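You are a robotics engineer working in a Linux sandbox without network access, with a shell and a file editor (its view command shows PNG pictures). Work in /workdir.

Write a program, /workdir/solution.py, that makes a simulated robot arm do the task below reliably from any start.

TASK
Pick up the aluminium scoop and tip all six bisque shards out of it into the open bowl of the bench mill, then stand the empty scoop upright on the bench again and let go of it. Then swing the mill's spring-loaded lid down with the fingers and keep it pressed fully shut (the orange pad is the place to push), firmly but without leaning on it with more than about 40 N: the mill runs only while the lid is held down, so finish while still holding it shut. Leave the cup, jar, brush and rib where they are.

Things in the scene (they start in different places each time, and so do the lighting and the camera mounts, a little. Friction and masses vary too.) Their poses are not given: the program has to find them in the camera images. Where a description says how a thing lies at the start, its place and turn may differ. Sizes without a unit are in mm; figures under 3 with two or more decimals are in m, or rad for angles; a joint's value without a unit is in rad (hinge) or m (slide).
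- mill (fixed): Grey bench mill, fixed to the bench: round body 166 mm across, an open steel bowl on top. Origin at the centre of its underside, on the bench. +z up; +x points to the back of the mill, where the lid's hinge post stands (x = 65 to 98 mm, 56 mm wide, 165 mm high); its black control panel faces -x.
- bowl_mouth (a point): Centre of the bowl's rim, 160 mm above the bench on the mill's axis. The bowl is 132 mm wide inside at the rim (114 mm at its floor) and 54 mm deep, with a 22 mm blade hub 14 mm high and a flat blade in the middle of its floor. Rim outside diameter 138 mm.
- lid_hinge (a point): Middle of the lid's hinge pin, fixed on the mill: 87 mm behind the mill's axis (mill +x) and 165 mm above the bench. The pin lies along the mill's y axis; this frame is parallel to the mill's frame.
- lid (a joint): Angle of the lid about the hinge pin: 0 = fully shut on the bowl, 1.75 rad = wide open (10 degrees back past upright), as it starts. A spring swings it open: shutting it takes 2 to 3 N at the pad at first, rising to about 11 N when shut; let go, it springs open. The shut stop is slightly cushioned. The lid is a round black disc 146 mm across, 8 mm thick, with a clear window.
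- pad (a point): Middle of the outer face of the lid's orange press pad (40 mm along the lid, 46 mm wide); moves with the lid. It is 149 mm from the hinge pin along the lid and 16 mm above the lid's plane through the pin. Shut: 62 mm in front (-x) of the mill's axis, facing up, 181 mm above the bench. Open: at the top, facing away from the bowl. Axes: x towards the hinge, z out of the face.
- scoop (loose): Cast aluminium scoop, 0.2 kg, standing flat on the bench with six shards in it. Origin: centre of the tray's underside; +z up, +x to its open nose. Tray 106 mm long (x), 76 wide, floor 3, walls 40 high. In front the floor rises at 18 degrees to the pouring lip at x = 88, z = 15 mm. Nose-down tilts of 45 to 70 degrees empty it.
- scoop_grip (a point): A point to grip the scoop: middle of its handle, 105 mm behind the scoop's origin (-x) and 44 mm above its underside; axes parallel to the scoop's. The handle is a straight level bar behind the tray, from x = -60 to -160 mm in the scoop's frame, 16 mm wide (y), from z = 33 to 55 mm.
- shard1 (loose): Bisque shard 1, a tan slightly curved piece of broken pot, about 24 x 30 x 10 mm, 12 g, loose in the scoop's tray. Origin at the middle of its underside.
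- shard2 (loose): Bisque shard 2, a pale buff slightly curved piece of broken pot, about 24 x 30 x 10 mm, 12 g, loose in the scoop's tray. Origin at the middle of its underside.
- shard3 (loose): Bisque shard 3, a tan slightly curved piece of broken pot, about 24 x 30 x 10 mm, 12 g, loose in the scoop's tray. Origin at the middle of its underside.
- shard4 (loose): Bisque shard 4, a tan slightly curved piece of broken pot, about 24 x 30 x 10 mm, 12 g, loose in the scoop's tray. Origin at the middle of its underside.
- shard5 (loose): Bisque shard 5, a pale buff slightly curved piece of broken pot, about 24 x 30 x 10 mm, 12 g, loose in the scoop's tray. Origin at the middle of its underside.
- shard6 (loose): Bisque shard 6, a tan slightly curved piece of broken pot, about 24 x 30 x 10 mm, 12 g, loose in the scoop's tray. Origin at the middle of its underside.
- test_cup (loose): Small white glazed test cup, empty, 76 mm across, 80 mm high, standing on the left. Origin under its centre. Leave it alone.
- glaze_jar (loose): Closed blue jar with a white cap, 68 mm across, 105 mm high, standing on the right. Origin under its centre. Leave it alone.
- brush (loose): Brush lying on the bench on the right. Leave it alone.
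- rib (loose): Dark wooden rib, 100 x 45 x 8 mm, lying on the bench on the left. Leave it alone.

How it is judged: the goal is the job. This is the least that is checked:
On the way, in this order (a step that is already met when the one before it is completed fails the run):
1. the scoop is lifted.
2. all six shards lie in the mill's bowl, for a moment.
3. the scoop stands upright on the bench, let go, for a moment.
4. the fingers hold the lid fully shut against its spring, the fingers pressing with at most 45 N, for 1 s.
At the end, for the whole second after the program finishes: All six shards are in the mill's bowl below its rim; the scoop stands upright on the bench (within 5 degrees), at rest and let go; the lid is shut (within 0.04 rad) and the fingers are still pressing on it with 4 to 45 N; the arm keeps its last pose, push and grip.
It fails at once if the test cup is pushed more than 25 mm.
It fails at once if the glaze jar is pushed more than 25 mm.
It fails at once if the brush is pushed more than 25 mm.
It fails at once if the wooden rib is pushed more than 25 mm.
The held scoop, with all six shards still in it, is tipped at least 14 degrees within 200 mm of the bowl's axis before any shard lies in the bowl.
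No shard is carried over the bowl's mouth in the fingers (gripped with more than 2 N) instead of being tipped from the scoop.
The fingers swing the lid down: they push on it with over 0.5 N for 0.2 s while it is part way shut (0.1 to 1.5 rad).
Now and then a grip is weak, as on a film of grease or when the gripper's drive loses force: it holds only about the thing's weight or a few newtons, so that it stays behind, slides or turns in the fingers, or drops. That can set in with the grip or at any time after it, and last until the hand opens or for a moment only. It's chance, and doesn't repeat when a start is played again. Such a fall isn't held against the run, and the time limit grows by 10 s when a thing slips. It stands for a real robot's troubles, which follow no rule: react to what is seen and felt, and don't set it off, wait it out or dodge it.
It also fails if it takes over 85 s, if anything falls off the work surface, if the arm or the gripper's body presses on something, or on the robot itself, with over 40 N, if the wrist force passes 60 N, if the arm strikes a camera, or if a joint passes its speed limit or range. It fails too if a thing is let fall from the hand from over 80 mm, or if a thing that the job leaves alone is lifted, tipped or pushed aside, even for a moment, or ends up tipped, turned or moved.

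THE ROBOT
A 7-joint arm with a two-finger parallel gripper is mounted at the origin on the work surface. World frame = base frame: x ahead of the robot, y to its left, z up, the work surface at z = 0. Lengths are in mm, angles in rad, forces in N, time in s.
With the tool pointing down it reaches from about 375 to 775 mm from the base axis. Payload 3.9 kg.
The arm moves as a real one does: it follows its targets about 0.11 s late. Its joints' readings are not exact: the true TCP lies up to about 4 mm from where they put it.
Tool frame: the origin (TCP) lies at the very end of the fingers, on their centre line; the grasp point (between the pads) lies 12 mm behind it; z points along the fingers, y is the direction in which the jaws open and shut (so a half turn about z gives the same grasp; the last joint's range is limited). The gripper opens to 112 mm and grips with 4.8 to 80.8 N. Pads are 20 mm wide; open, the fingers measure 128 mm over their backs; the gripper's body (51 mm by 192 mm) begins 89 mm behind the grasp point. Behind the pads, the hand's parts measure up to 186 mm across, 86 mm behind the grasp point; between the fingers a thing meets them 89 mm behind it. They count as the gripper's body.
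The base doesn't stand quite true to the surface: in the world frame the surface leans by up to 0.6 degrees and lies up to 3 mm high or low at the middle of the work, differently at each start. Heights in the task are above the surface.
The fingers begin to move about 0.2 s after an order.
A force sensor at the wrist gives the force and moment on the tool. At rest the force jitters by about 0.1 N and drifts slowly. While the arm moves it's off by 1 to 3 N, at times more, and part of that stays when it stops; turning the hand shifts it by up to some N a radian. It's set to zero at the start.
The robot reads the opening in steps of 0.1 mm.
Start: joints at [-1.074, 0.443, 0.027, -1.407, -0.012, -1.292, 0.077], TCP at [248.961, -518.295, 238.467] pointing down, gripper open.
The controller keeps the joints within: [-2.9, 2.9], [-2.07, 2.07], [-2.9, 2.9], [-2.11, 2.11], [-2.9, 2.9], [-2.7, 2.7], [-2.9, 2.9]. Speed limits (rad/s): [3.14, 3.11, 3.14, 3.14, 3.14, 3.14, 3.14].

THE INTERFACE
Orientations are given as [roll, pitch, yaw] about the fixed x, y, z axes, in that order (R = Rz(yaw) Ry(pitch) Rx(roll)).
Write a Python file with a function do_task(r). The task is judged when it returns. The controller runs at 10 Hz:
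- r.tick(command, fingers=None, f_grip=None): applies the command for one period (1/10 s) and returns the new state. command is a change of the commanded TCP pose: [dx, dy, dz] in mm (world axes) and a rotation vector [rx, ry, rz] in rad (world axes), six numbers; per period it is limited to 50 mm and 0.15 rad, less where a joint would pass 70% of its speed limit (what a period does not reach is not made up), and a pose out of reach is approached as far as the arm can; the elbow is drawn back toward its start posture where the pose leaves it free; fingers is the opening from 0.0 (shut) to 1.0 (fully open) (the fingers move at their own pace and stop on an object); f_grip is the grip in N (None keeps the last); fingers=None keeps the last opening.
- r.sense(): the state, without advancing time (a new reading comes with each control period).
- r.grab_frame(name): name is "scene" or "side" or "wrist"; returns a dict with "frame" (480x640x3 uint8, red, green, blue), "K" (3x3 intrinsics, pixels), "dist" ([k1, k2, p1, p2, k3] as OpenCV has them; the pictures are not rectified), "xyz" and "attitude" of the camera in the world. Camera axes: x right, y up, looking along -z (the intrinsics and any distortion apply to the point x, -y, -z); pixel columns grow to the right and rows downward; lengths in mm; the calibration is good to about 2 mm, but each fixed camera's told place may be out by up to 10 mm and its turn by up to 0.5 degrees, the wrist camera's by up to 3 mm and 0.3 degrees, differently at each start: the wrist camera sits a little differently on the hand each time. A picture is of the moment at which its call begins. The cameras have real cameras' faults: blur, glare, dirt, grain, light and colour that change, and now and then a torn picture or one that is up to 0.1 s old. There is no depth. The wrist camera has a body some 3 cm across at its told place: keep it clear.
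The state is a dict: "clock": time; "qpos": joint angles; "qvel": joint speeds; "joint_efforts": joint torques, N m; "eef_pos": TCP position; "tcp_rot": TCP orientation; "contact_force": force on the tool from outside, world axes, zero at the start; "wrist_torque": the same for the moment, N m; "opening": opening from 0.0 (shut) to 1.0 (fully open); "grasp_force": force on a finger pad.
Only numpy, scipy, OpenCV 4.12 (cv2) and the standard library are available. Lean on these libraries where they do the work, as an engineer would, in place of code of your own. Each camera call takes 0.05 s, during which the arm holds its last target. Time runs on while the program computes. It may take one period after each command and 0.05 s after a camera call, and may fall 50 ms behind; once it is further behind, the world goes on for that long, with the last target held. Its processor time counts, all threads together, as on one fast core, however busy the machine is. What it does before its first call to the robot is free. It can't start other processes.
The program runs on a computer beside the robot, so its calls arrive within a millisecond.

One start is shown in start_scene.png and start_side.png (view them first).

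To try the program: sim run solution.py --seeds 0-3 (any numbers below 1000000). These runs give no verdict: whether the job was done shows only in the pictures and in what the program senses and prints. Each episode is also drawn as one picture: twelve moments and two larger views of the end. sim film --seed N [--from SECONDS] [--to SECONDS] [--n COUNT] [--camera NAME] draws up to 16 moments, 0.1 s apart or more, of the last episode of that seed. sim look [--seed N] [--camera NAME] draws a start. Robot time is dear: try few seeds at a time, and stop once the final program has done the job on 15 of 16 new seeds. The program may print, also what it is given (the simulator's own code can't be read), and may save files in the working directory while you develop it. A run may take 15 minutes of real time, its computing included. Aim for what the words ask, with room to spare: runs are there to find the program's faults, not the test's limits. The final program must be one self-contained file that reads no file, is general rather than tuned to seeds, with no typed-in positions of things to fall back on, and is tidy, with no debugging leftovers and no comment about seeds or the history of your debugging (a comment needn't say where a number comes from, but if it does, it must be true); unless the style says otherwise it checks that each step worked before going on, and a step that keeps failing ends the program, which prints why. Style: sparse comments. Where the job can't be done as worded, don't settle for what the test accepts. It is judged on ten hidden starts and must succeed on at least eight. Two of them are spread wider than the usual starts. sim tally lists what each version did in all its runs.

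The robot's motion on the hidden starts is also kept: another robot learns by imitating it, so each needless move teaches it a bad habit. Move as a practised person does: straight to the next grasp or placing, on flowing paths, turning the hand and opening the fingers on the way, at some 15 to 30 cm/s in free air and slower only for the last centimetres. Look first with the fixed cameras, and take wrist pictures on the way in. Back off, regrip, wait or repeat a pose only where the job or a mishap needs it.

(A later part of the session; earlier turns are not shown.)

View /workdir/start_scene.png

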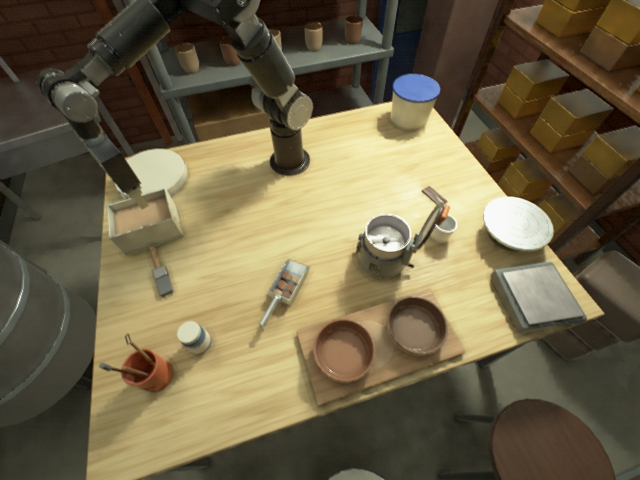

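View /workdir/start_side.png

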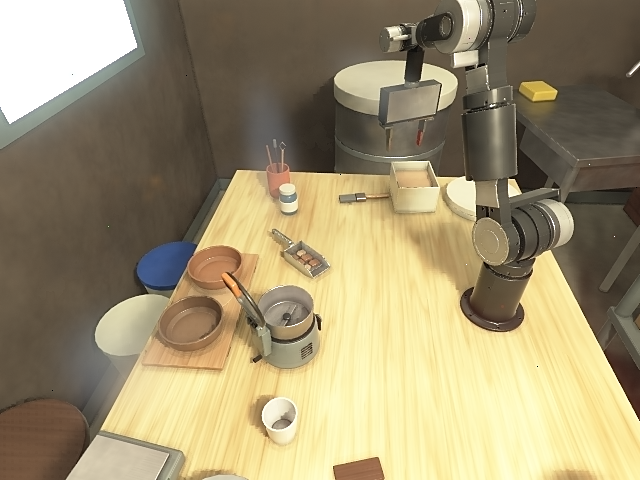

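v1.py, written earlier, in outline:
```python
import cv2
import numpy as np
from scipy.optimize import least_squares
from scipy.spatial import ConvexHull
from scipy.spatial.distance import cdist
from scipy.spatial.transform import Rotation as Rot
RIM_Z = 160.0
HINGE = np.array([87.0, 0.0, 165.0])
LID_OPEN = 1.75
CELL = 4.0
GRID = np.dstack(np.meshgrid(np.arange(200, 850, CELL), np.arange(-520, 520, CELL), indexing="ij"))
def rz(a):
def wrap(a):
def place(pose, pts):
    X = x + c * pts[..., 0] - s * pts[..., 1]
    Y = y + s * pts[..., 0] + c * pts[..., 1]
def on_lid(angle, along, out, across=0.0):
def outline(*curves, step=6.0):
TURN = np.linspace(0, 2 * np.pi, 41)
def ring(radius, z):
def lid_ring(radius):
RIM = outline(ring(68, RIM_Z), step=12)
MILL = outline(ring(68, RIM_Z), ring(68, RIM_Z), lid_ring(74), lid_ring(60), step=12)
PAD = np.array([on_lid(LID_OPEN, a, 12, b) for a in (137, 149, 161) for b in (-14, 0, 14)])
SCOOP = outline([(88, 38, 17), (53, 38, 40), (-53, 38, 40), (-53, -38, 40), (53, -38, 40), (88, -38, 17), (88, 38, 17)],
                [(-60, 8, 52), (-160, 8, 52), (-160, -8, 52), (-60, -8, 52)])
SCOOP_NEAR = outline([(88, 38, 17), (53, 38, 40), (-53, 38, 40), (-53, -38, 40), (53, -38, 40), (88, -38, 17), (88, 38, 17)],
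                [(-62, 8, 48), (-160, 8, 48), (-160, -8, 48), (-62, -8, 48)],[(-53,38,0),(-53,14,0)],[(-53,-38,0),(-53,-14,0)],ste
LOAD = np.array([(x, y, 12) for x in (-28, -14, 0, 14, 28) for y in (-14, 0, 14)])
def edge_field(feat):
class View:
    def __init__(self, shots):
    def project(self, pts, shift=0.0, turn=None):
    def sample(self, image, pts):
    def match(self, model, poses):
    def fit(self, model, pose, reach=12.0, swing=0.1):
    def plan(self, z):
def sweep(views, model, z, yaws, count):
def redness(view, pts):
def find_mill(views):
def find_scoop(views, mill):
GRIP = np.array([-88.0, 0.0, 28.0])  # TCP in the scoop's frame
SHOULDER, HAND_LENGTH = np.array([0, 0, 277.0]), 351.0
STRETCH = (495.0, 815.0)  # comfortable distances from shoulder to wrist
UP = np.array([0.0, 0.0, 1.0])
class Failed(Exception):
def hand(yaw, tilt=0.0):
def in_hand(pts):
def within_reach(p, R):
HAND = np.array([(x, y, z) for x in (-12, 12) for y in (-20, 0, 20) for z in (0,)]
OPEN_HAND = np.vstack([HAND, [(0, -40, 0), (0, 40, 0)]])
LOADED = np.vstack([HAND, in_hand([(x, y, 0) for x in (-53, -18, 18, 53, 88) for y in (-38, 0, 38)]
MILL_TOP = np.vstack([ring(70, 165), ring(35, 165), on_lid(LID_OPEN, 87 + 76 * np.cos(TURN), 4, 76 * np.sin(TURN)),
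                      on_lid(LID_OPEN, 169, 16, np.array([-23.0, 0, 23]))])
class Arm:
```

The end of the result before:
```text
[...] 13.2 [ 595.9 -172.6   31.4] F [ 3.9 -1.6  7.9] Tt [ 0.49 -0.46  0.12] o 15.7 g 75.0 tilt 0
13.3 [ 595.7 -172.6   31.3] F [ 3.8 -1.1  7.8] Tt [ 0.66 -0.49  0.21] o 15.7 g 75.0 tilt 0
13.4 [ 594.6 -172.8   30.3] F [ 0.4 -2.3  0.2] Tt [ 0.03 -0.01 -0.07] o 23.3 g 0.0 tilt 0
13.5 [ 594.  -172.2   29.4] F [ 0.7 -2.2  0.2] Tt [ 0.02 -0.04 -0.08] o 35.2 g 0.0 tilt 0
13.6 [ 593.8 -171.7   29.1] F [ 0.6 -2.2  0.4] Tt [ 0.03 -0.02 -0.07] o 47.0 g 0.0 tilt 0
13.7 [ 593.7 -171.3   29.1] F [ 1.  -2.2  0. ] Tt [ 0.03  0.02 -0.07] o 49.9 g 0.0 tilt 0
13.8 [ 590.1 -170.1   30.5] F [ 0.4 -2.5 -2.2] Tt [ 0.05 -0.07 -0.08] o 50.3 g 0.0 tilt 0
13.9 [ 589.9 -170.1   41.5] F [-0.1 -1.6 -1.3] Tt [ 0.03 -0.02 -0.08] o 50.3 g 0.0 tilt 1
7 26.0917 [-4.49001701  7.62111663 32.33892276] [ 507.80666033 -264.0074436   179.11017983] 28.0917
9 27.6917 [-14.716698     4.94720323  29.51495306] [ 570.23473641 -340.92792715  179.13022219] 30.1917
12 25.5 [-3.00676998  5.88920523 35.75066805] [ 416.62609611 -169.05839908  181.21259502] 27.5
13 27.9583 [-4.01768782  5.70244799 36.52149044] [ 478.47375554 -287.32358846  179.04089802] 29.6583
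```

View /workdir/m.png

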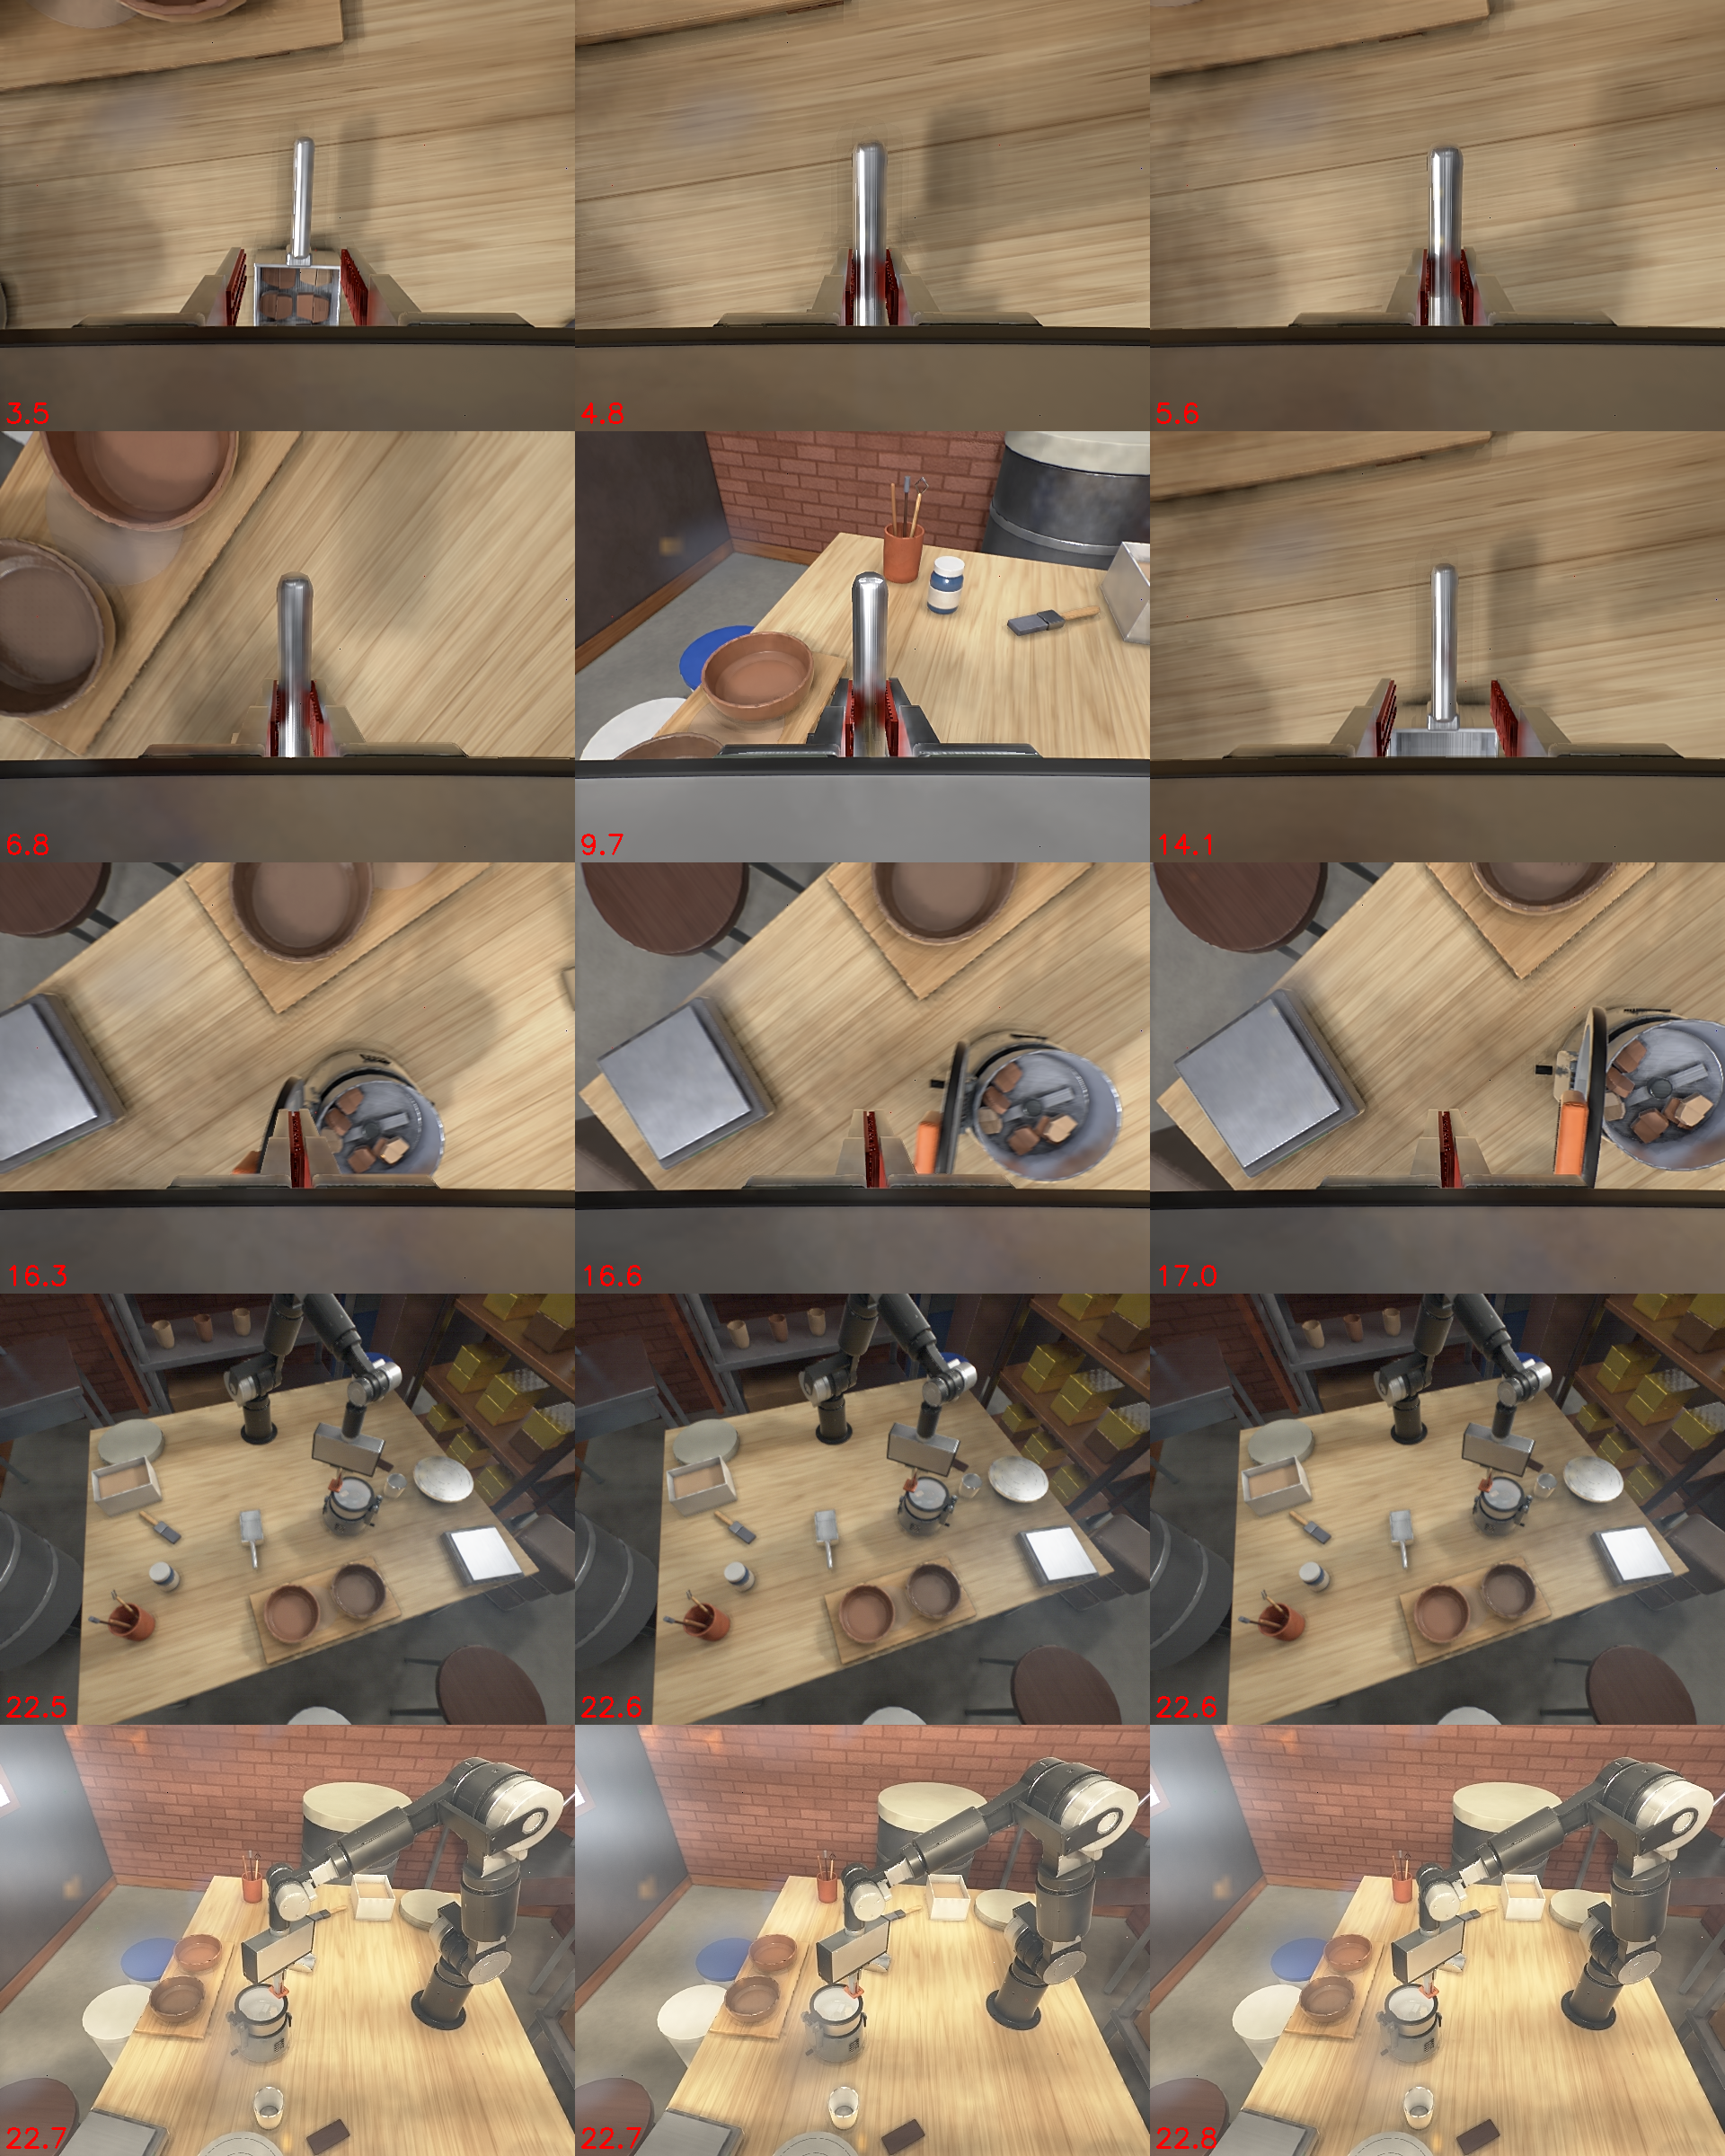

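```bash
cd /workdir; cat > fz.py <<'E'
import pickle,numpy as np,sys
np.set_printoptions(suppress=True,precision=2,linewidth=220)
for s in sys.argv[1:]:
    L,F=pickle.load(open(f'logs/s{s}.pkl','rb'))
    z=np.array([x['eef_pos'][2] for x in L]);c=238.467+np.cumsum([x['cmd'][2] for x in L]);f=np.array([x['contact_force'][2] for x in L]);g=np.array([x['grasp_force'] for x in L])
    i=np.where((f>15.5)&(np.arange(len(f))>150))[0][0]
    print(s,'e',(z-c)[i-5:i+24]);print('   F',f[i-5:i+24].round(1));print('   2g',2*g[i-5:i+24:4].round(1))
E
python3 fz.py 14 12 13 7 0 2 4 3 6
```

```text
14 e [ 4.01  4.08  4.1   4.1   4.14  4.61  4.59  4.35  3.97  3.45  2.91  2.42  1.9   1.44  0.99  0.51  0.08 -0.26 -0.55 -0.77 -0.9  -1.01 -1.12 -1.15 -1.21 -1.24 -1.17 -1.18 -1.16]
   F [ 9.4  9.5  9.7  9.5  9.8 19.8 27.1 32.6 37.5 41.3 43.8 45.8 47.8 41.4 39.6 36.4 33.6 31.  29.  27.1 25.7 24.4 23.5 22.6 21.7 21.3 20.7 20.4 19.9]
   2g [ 9.6  9.8 37.6 48.  33.6 25.8 21.8 20. ]
12 e [6.38 6.39 6.42 6.41 6.42 7.32 7.2  6.94 6.65 6.32 6.   5.6  5.24 4.81 4.41 3.98 3.58 3.14 2.74 2.35 2.16 1.97 1.86 1.75 1.68 1.6  1.55 1.5  1.44]
   F [ 9.7  9.9 10.1 10.4 11.2 23.  30.5 31.4 32.3 33.2 34.1 34.9 35.8 35.8 35.8 35.9 35.7 35.8 35.5 30.5 27.9 26.4 25.3 24.8 24.5 24.  23.8 23.6 23.5]
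   2g [ 9.8 10.8 32.  35.4 35.6 27.6 24.  23.2]
13 e [7.64 7.65 7.67 7.68 7.72 8.26 8.25 8.08 7.87 7.59 7.3  6.93 6.57 6.15 5.75 5.36 4.89 4.42 3.97 3.51 3.02 2.62 2.29 2.01 1.79 1.6  1.47 1.31 1.17]
   F [10.3 10.2 10.4 10.9 11.1 19.3 25.4 27.3 28.8 30.3 31.9 33.2 34.4 34.5 35.1 35.4 35.7 36.1 36.3 36.5 36.7 32.6 30.5 28.8 27.5 26.5 25.7 25.1 24.7]
   2g [10.2 10.8 28.6 34.  35.4 36.4 27.2 24.4]
7 e [7.88 7.91 7.91 7.91 7.95 8.24 8.25 8.22 8.11 7.99 7.81 7.59 7.37 7.06 6.82 6.47 6.19 5.87 5.53 5.19 4.84 4.53 4.17 3.82 3.48 3.11 2.82 2.61 2.47]
   F [10.  10.3 10.2 10.3 10.5 18.8 21.6 24.  25.3 26.2 27.4 28.5 29.5 30.5 30.8 31.2 31.6 31.9 32.  32.3 32.3 32.1 32.3 32.3 32.5 32.5 28.2 26.7 25.6]
   2g [10.  10.6 25.  29.2 31.2 32.  32.2 25.4]
0 e [5.73 5.73 5.67 5.68 5.65 6.09 6.07 5.99 5.96 5.9  5.83 5.8  5.74 5.71 5.63 5.57 5.51 5.47 5.46 5.5  5.45 5.45 5.47 5.47 5.47 5.45 5.46 5.45 5.42]
   F [10.3 10.7 10.9 10.9 11.1 21.5 23.8 23.5 23.3 23.4 23.4 23.5 23.4 23.4 23.5 23.4 23.3 23.3 23.5 23.7 23.9 24.2 24.4 24.7 24.9 25.3 25.2 25.5 25.8]
   2g [10.4 10.8 23.2 23.2 23.  23.8 24.6 25.6]
2 e [6.69 6.69 6.64 6.62 6.63 7.01 7.03 6.99 6.96 6.94 6.89 6.84 6.8  6.72 6.67 6.64 6.54 6.46 6.47 6.5  6.46 6.46 6.48 6.44 6.46 6.47 6.43 6.45 6.45]
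   F [10.5 10.5 10.7 10.9 11.  20.6 22.2 21.9 22.3 22.6 22.9 23.  23.2 23.2 23.3 23.3 23.5 23.2 23.4 23.8 24.1 24.4 24.6 24.9 25.2 25.4 25.7 26.  26.2]
   2g [10.4 10.6 22.2 23.  23.  23.8 25.  25.8]
4 e [5.74 5.73 5.69 5.64 5.63 6.02 6.01 6.07 6.13 6.15 6.09 5.99 6.   5.96 5.96 6.01 5.93 5.8  5.81 5.84 5.83 5.83 5.85 5.85 5.79 5.8  5.8  5.81 5.79]
   F [10.5 10.7 10.7 10.8 10.9 19.8 19.3 18.4 17.5 23.  23.  22.1 21.1 20.3 19.5 18.9 25.2 24.5 23.8 23.4 22.7 21.8 21.4 21.1 27.3 26.3 26.  25.3 25. ]
   2g [10.4 10.8 17.2 20.8 24.8 22.4 27.  24.8]
3 e [10.56 10.6  10.58 10.61 10.62 11.11 11.14 11.07 10.99 10.94 10.87 10.81 10.74 10.67 10.63 10.51 10.47 10.4  10.41 10.42 10.41 10.39 10.42 10.4  10.42 10.41 10.43 10.42 10.41]
   F [11.4 11.7 12.1 12.1 12.  17.4 21.9 21.9 21.8 22.  21.9 21.9 21.8 21.9 21.9 21.8 21.8 21.9 21.9 21.9 21.9 21.9 21.9 21.9 21.9 21.9 21.9 21.8 21.9]
   2g [11.4 12.4 22.2 22.2 22.2 22.2 22.2 22.2]
6 e [6.02 6.05 6.04 6.04 6.02 6.18 6.82 6.8  6.79 6.78 6.78 6.8  6.82 6.81 6.82 6.82 6.85]
   F [11.8 11.9 11.8 12.  12.1 18.8 21.9 25.3 25.1 24.6 24.3 24.  23.7 23.4 23.2 22.8 22.6]
   2g [11.6 11.8 24.6 23.4 22.2]
```

```bash
cd /workdir; cat > t2.py <<'E'
import pickle,time
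from v1 import *
np.set_printoptions(suppress=True,precision=2,linewidth=200)
PIVOT=np.array([-88.,0,40])
def in_hand(pts,droop=0.0):
    return (Rot.from_euler("y",droop).apply(np.asarray(pts,float)-PIVOT)+PIVOT-GRIP)*[-1,1,-1]
HANDLE=outline([(-112,8,47),(-154,8,47)],[(-112,-8,47),(-154,-8,47)],*[[(-158.5,-6,47),(-160,-3,47),(-160,3,47),(-158.5,6,47)]]*3,step=2.5)
def agree(v,pts,ahead):
    uv=v.project(pts.astype(np.float32));tx,ty=np.moveaxis(v.project(ahead.astype(np.float32))-uv,-1,0)
    e=cv2.remap(v.edges,uv,None,cv2.INTER_LINEAR)
    return ((e[..., 0] * (ty * ty - tx * tx) - e[..., 1] * (2 * tx * ty)) / (tx * tx + ty * ty + 1e-9)).mean(-1)
DR=np.radians(np.arange(-6,84,1.))
SW=[np.array([in_hand(m,d) for d in DR]) for m in HANDLE]
SH=np.stack(np.meshgrid(np.arange(-12,12.1,.5),np.arange(-4,4.1,.5),np.arange(-8,8.1,4)),-1).reshape(-1,1,3)
T=[]
for s in range(7,15):
    L,F=pickle.load(open(f'logs/s{s}.pkl','rb'));W=[f for f in F if f['name']=='wrist']
    out=[]
    for i,f in enumerate(W[3:7]):
        v=View([f]);p=f['state']['eef_pos'];R=Rot.from_euler('xyz',f['state']['tcp_rot']).as_matrix()
        if i==0:
            t=time.time();sc=agree(v,*[(in_hand(m)+SH)@R.T+p for m in HANDLE]);off=SH[sc.argmax()];out+=[off[0],round(time.time()-t,3)]
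        sc=agree(v,*[(m+off)@R.T+p for m in SW]);out+=[(round(np.degrees(DR[sc.argmax()])),round(float(sc.max()),2))]
        if i==3:
            im=v.rgb[...,::-1].copy()
            for q in v.project((SW[0][sc.argmax()]+off)@R.T+p): im[int(q[1]+.5),int(q[0]+.5)]=(0,255,0)
            T.append(cv2.resize(im[110:330,270:390],None,fx=2,fy=2))
    print(s,*out)
cv2.imwrite('m.png',np.hstack(T))
E
python3 t2.py
```

View /workdir/m.png

```text
7 [-0.5  1.  -8. ] 0.018 (-1, 0.91) (-3, 0.84) (-5, 0.88) (77, 0.51)
8 [-1.5  0.5 -4. ] 0.018 (0, 0.94) (0, 0.73) (1, 0.67) (-4, 0.8)
9 [0.5 4.  8. ] 0.018 (-1, 0.96) (0, 1.02) (0, 0.96) (4, 0.58)
10 [-10.5  -0.5   4. ] 0.019 (0, 0.76) (0, 0.82) (0, 0.89) (-2, 1.1)
11 [1.5 3.  4. ] 0.017 (1, 1.07) (1, 1.14) (1, 1.09) (-6, 1.0)
12 [0.5 2.5 4. ] 0.019 (-1, 0.92) (-1, 1.03) (-1, 1.0) (-6, 0.93)
13 [ 1.  4. -4.] 0.017 (1, 0.83) (2, 0.89) (3, 0.86) (3, 0.67)
14 [1.5 3.  0. ] 0.016 (-1, 0.99) (1, 1.07) (1, 1.03) (-6, 0.66)
```

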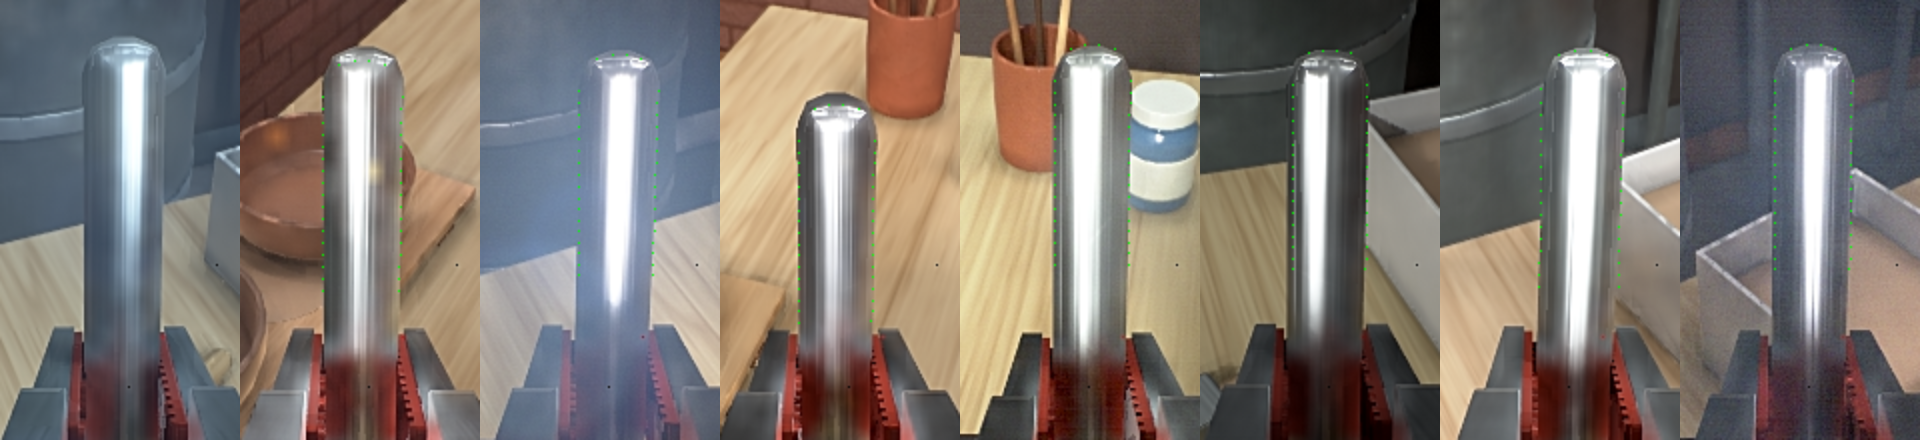

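```bash
cd /workdir; grep -A5 'seed 10: ran' o.txt | tail -3; cat > t3.py <<'E'
import pickle,time
from v1 import *
np.set_printoptions(suppress=True,precision=2,linewidth=200)
def wv(f):
    class A: pass
    j=Job.__new__(Job);j.r=A();j.r.grab_frame=lambda n:f;j.arm=Arm.__new__(Arm);j.arm.state=f['state'];return j.wrist_view()
END=[(-158,-6,47),(-160,-3,47),(-160,3,47),(-158,6,47)]
TRAY=[(88, 38, 17), (53, 38, 40), (-53, 38, 40), (-53, -38, 40), (53, -38, 40), (88, -38, 17), (88, 38, 17)]
BAR=[(-62, 8, 48), (-156, 8, 48)],[(-156, -8, 48), (-62, -8, 48)]
M2=outline(TRAY,*BAR,[(-53,38,0),(-53,14,0)],[(-53,-38,0),(-53,-14,0)],*[END]*5,step=4)
M3=outline(TRAY,*BAR,[(-53,38,0),(-53,14,0)],[(-53,-38,0),(-53,-14,0)],[(-50,-35,40),(-50,35,40)],*[END]*5,step=4)
for s in list(range(6))+list(range(7,15)):
    L,F=pickle.load(open(f'logs/s{s}.pkl','rb'));W=[f for f in F if f['name']=='wrist']
    g=[x for x in L if x['grasp_force']>40][0];yaw=g['tcp_rot'][2]+np.pi;p0=np.r_[g['eef_pos'][:2]+88*np.array([np.cos(yaw),np.sin(yaw)]),yaw]
    V=[wv(f) for f in W[:3]]
    print(s,*[np.array([(v.fit(M,p0,21,.06)[0]-p0)[:2]@[np.cos(yaw),np.sin(yaw)] for v in V]).round(1) for M in (SCOOP_NEAR,M2,M3)],[round(v.fit(M3,p0,21,.06)[1],2) for v in V])
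E
python3 t3.py
```

```text
    wrist scoop [ 506.80375    -156.325         2.98451302] 0.45994189381599426
    wrist scoop [ 508.76125    -156.325         2.97843802] 0.5347740054130554
    wrist scoop [ 498.175      -154.0675        2.97240052] 0.485737144947052
0 [6.5 6.5 7.3] [6.8 6.5 7.3] [6.8 6.8 6.9] [0.66, 0.65, 0.57]
1 [ 0.6  0.2 15. ] [-3.2 -3.2 -3.2] [-2.8 -2.8 -3. ] [0.6, 0.67, 0.57]
2 [-0.4 -0.2 -0.5] [-0.4 -0.4 -0.4] [-0.4 -0.4 -0.5] [0.59, 0.59, 0.58]
3 [-3.3 -3.3 -3.5] [-3.3 -2.8 -3.5] [-3.1 -3.  -3.4] [0.46, 0.58, 0.61]
4 [-3.4 -3.1 -3.4] [-3.4 -3.4 -3.7] [-3.1 -2.9 -3.2] [0.5, 0.56, 0.52]
5 [-0.4 -0.8 -0.3] [-0.4 -0.8 -0.3] [-0.4 -0.8 -0.8] [0.51, 0.59, 0.53]
7 [-1.  -1.1 -0.8] [-1.2 -1.1 -1.4] [-1.  -1.1 -0.8] [0.55, 0.64, 0.59]
8 [-0.5 -0.5 -1.7] [-0.5 -0.5  1.8] [-0.5 -0.3 -1.7] [0.64, 0.59, 0.53]
9 [-1.3 -1.2 -6.5] [-1.3 -1.2 -1.2] [-1.3 -1.2 -1.2] [0.59, 0.64, 0.56]
10 [ 7.8 -3.  10.9] [ 7.8 10.9 11. ] [7.8 7.8 7.7] [0.6, 0.71, 0.53]
11 [-1.4 -1.4 -5.8] [-1.5 -0.8 -1. ] [-1.5 -1.8 -1.2] [0.51, 0.36, 0.57]
12 [0.6 0.2 0.4] [-0.3  0.2 -0.2] [0.1 0.2 0.1] [0.53, 0.62, 0.54]
13 [ 0.3 -9.4  2.8] [ 0.2 -0.9 -1.1] [ 0.3 -1.  -1. ] [0.4, 0.59, 0.56]
14 [-1.6 -1.9  1.4] [-1.6 -1.6 -1.9] [-1.6 -1.3 -1.9] [0.65, 0.68, 0.55]
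```

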